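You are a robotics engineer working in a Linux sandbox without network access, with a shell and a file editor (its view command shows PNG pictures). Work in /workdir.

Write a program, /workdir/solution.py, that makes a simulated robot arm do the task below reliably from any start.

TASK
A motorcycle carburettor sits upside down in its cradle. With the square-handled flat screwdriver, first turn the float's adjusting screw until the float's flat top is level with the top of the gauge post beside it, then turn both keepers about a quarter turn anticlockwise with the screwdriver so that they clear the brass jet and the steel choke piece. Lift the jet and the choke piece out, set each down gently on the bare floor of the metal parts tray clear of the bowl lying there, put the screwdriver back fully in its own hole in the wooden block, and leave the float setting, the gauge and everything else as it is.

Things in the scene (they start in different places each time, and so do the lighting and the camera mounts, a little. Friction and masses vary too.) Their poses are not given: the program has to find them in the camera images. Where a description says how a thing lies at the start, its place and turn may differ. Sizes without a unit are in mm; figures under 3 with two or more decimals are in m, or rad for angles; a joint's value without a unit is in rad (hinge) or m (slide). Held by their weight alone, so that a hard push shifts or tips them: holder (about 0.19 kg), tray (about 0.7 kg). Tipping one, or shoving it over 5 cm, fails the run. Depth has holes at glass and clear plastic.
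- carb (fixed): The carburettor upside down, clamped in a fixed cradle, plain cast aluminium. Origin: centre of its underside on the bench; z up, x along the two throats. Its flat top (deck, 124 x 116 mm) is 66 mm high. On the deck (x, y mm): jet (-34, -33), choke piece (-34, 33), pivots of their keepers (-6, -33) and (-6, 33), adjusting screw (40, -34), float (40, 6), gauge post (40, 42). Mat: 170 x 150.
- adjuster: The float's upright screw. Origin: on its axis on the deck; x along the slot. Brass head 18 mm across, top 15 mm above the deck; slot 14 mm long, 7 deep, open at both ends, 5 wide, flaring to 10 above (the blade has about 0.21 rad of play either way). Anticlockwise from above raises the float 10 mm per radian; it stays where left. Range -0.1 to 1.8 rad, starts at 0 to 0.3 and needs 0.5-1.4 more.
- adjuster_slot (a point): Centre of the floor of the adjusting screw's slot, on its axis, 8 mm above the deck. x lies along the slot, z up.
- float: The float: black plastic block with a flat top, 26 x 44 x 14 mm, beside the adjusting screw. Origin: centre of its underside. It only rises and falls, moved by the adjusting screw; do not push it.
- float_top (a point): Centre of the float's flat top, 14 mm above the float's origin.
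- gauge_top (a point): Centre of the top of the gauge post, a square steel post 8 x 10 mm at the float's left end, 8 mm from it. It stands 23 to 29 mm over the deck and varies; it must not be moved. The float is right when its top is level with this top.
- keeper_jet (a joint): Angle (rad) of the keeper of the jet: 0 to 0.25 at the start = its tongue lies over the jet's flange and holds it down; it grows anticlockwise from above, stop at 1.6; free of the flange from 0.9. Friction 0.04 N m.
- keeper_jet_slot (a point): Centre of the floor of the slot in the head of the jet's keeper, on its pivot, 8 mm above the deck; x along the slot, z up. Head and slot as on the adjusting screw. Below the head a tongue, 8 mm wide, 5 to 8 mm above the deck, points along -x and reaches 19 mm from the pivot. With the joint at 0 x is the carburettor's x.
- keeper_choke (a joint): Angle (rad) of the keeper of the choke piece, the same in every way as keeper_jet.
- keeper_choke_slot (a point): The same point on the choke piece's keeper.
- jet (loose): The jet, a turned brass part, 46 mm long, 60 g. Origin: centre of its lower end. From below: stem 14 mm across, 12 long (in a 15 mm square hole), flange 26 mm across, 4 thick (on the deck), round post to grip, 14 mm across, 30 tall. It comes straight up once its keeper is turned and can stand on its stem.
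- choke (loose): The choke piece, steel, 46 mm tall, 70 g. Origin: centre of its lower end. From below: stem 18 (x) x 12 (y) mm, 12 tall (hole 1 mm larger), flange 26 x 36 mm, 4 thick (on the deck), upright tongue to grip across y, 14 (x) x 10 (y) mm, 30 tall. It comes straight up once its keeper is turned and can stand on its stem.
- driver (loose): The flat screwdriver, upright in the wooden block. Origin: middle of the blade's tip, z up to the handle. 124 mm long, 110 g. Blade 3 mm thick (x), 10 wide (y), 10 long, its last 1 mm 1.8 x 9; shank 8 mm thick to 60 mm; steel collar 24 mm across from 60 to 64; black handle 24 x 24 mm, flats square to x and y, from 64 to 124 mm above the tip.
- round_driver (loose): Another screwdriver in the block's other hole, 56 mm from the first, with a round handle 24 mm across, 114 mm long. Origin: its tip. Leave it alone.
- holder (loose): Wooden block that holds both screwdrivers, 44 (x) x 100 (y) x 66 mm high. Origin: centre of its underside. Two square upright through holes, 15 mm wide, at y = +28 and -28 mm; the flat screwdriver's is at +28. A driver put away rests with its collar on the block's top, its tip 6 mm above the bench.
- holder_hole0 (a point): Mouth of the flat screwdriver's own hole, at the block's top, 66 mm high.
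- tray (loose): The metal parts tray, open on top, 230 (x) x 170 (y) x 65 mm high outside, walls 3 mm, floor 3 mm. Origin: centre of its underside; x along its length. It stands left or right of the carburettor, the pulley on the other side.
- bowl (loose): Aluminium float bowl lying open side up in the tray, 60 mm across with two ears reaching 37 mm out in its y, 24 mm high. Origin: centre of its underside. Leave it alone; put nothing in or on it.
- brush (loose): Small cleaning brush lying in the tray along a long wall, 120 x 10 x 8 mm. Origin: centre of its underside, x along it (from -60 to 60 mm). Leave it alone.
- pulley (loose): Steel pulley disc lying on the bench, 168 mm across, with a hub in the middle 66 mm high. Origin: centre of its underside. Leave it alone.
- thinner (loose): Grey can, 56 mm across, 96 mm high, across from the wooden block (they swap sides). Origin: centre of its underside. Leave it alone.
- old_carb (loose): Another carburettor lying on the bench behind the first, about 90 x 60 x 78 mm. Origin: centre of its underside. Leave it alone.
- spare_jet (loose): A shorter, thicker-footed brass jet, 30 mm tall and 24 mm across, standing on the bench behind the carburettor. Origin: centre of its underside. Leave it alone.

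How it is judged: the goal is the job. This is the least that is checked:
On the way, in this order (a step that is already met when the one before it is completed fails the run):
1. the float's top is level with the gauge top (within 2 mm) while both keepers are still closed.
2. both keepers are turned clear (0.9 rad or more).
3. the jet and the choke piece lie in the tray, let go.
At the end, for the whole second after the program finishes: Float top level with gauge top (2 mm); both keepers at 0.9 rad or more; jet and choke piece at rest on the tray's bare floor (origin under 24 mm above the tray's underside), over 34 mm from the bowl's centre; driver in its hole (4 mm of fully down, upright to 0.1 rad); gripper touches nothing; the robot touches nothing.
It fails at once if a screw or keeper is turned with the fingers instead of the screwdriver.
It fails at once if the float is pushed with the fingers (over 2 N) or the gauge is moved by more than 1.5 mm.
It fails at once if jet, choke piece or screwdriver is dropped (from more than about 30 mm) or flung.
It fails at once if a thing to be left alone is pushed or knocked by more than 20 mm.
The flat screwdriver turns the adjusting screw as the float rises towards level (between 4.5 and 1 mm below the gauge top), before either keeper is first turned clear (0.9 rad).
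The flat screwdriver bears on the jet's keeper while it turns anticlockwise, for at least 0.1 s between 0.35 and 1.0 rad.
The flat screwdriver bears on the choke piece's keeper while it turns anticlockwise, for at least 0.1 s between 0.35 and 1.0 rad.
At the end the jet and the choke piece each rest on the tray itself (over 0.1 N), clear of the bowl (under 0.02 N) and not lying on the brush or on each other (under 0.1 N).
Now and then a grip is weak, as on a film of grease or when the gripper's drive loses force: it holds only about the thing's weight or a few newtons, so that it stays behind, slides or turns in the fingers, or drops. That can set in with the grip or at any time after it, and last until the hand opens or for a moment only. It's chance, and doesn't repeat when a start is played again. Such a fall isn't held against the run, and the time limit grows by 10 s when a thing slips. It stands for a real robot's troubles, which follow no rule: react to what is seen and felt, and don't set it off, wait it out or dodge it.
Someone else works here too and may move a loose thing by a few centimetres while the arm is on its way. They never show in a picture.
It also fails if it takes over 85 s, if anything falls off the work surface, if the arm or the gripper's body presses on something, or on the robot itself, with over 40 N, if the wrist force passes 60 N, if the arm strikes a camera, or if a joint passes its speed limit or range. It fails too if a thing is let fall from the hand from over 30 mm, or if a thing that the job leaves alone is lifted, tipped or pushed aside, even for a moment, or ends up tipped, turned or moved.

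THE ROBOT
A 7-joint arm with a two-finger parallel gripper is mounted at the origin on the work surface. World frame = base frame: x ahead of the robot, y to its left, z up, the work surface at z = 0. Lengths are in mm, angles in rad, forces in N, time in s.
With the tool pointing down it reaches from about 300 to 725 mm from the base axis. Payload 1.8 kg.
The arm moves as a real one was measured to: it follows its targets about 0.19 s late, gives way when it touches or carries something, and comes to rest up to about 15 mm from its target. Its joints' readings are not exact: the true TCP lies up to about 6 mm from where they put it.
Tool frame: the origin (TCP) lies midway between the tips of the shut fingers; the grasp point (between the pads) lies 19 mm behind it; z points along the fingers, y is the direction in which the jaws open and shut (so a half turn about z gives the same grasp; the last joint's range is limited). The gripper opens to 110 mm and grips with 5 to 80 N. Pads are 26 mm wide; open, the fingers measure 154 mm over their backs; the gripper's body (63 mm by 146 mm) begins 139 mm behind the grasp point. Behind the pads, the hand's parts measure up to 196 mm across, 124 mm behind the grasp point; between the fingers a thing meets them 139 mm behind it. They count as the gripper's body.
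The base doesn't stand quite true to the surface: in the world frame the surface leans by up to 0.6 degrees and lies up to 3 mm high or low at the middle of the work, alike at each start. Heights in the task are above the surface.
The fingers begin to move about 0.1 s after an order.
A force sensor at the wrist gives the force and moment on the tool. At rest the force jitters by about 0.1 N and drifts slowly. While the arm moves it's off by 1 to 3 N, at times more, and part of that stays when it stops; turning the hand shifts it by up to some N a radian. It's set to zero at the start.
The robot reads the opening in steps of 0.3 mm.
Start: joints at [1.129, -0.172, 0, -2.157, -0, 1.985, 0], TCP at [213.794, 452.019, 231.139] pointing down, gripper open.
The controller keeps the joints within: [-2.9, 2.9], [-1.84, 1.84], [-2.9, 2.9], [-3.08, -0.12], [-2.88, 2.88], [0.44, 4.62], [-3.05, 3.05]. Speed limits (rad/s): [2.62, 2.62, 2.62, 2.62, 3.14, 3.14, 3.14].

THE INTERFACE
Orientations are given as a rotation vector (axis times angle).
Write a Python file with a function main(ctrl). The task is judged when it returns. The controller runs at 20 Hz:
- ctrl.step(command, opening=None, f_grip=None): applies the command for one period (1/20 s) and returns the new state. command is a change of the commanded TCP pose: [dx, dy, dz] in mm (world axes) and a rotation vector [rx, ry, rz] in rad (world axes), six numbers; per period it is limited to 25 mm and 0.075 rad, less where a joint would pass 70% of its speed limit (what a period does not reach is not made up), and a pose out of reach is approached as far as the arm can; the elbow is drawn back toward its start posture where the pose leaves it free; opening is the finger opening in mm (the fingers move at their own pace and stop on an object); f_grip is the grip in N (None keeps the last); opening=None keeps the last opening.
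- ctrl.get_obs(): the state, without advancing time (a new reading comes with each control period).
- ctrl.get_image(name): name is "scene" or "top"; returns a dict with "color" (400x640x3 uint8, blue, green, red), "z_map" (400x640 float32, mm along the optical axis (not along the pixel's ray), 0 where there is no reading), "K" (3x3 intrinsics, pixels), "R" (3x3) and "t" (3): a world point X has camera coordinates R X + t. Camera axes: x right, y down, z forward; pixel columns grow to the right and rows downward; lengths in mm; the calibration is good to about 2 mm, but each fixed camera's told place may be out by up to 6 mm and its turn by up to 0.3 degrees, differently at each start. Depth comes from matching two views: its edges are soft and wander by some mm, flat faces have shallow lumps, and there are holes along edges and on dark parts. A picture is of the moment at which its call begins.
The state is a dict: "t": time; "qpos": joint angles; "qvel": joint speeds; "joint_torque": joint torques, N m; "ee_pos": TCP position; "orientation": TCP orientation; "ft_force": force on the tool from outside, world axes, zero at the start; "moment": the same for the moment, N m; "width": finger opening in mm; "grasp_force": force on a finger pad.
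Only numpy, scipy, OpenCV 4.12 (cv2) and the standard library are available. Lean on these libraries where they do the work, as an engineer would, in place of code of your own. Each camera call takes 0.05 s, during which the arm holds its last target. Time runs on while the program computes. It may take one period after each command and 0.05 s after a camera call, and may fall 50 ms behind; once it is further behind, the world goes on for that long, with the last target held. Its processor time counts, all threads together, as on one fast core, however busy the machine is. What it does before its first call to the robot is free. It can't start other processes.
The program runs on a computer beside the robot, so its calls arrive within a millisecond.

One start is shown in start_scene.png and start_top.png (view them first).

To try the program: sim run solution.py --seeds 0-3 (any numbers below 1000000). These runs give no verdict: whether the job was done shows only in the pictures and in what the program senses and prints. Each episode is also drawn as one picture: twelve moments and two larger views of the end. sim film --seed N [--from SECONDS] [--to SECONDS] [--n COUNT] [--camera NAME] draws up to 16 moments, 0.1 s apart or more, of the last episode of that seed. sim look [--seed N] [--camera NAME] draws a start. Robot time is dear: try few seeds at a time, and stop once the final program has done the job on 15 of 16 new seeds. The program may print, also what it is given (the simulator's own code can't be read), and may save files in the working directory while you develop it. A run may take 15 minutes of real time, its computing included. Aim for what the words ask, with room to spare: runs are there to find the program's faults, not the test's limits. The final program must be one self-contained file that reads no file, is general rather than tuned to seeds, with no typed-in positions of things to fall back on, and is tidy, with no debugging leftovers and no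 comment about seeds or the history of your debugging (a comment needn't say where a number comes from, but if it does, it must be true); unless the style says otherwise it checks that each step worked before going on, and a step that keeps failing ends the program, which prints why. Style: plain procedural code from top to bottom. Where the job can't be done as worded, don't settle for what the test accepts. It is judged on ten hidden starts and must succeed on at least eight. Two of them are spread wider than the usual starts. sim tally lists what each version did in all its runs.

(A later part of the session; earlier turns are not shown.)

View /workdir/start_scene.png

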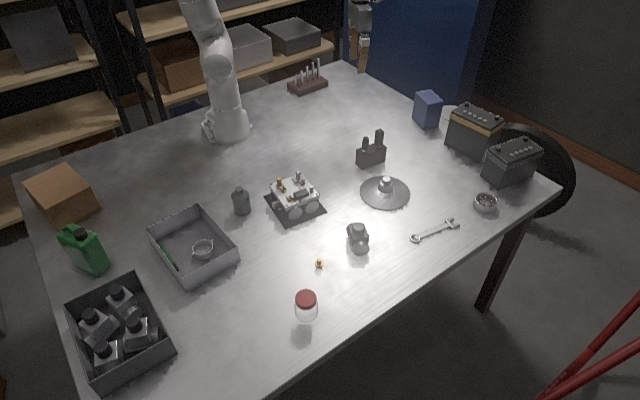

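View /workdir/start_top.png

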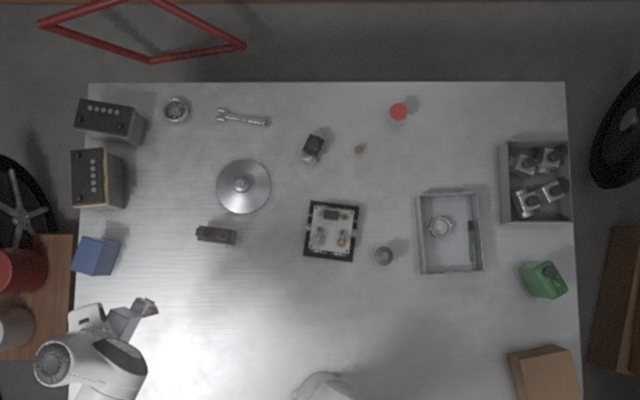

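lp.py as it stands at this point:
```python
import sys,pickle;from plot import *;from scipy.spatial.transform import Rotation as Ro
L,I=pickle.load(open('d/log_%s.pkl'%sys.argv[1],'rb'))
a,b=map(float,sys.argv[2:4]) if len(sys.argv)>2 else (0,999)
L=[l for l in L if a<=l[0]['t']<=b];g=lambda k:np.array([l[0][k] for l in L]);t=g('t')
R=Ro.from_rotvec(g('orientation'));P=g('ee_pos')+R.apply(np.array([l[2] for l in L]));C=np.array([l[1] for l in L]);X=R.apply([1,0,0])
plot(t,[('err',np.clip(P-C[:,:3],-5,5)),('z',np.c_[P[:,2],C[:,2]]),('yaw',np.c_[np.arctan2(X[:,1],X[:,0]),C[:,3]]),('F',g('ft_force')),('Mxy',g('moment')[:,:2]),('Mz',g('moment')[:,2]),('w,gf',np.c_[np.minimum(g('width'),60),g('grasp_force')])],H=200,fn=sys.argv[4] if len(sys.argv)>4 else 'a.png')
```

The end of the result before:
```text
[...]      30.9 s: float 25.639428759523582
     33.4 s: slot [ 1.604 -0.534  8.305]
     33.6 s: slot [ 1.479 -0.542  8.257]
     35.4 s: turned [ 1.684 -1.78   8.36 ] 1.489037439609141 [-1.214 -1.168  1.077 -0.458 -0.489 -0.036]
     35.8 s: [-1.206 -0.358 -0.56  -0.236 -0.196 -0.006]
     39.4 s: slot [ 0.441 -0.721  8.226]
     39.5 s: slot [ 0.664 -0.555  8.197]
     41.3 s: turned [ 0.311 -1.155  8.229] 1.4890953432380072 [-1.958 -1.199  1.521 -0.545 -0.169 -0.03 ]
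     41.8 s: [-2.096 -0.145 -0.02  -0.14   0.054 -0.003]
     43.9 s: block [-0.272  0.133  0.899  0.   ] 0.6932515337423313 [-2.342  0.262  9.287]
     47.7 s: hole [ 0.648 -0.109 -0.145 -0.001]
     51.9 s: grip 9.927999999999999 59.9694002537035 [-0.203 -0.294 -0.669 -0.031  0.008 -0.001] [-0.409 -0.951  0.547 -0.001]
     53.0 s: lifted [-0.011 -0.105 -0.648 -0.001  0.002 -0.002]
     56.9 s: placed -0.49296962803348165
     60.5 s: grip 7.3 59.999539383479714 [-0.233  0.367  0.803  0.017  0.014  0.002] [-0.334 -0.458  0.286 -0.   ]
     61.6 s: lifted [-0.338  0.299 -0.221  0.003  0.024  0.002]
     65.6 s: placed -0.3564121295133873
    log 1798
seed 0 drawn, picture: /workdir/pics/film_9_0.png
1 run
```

View /workdir/pics/film_9_0.png

```bash
cd /workdir; python3 lp.py 1798 0 33 a.png;python3 lp.py 1798 33 68 b.png
```

View /workdir/a.png

View /workdir/b.png

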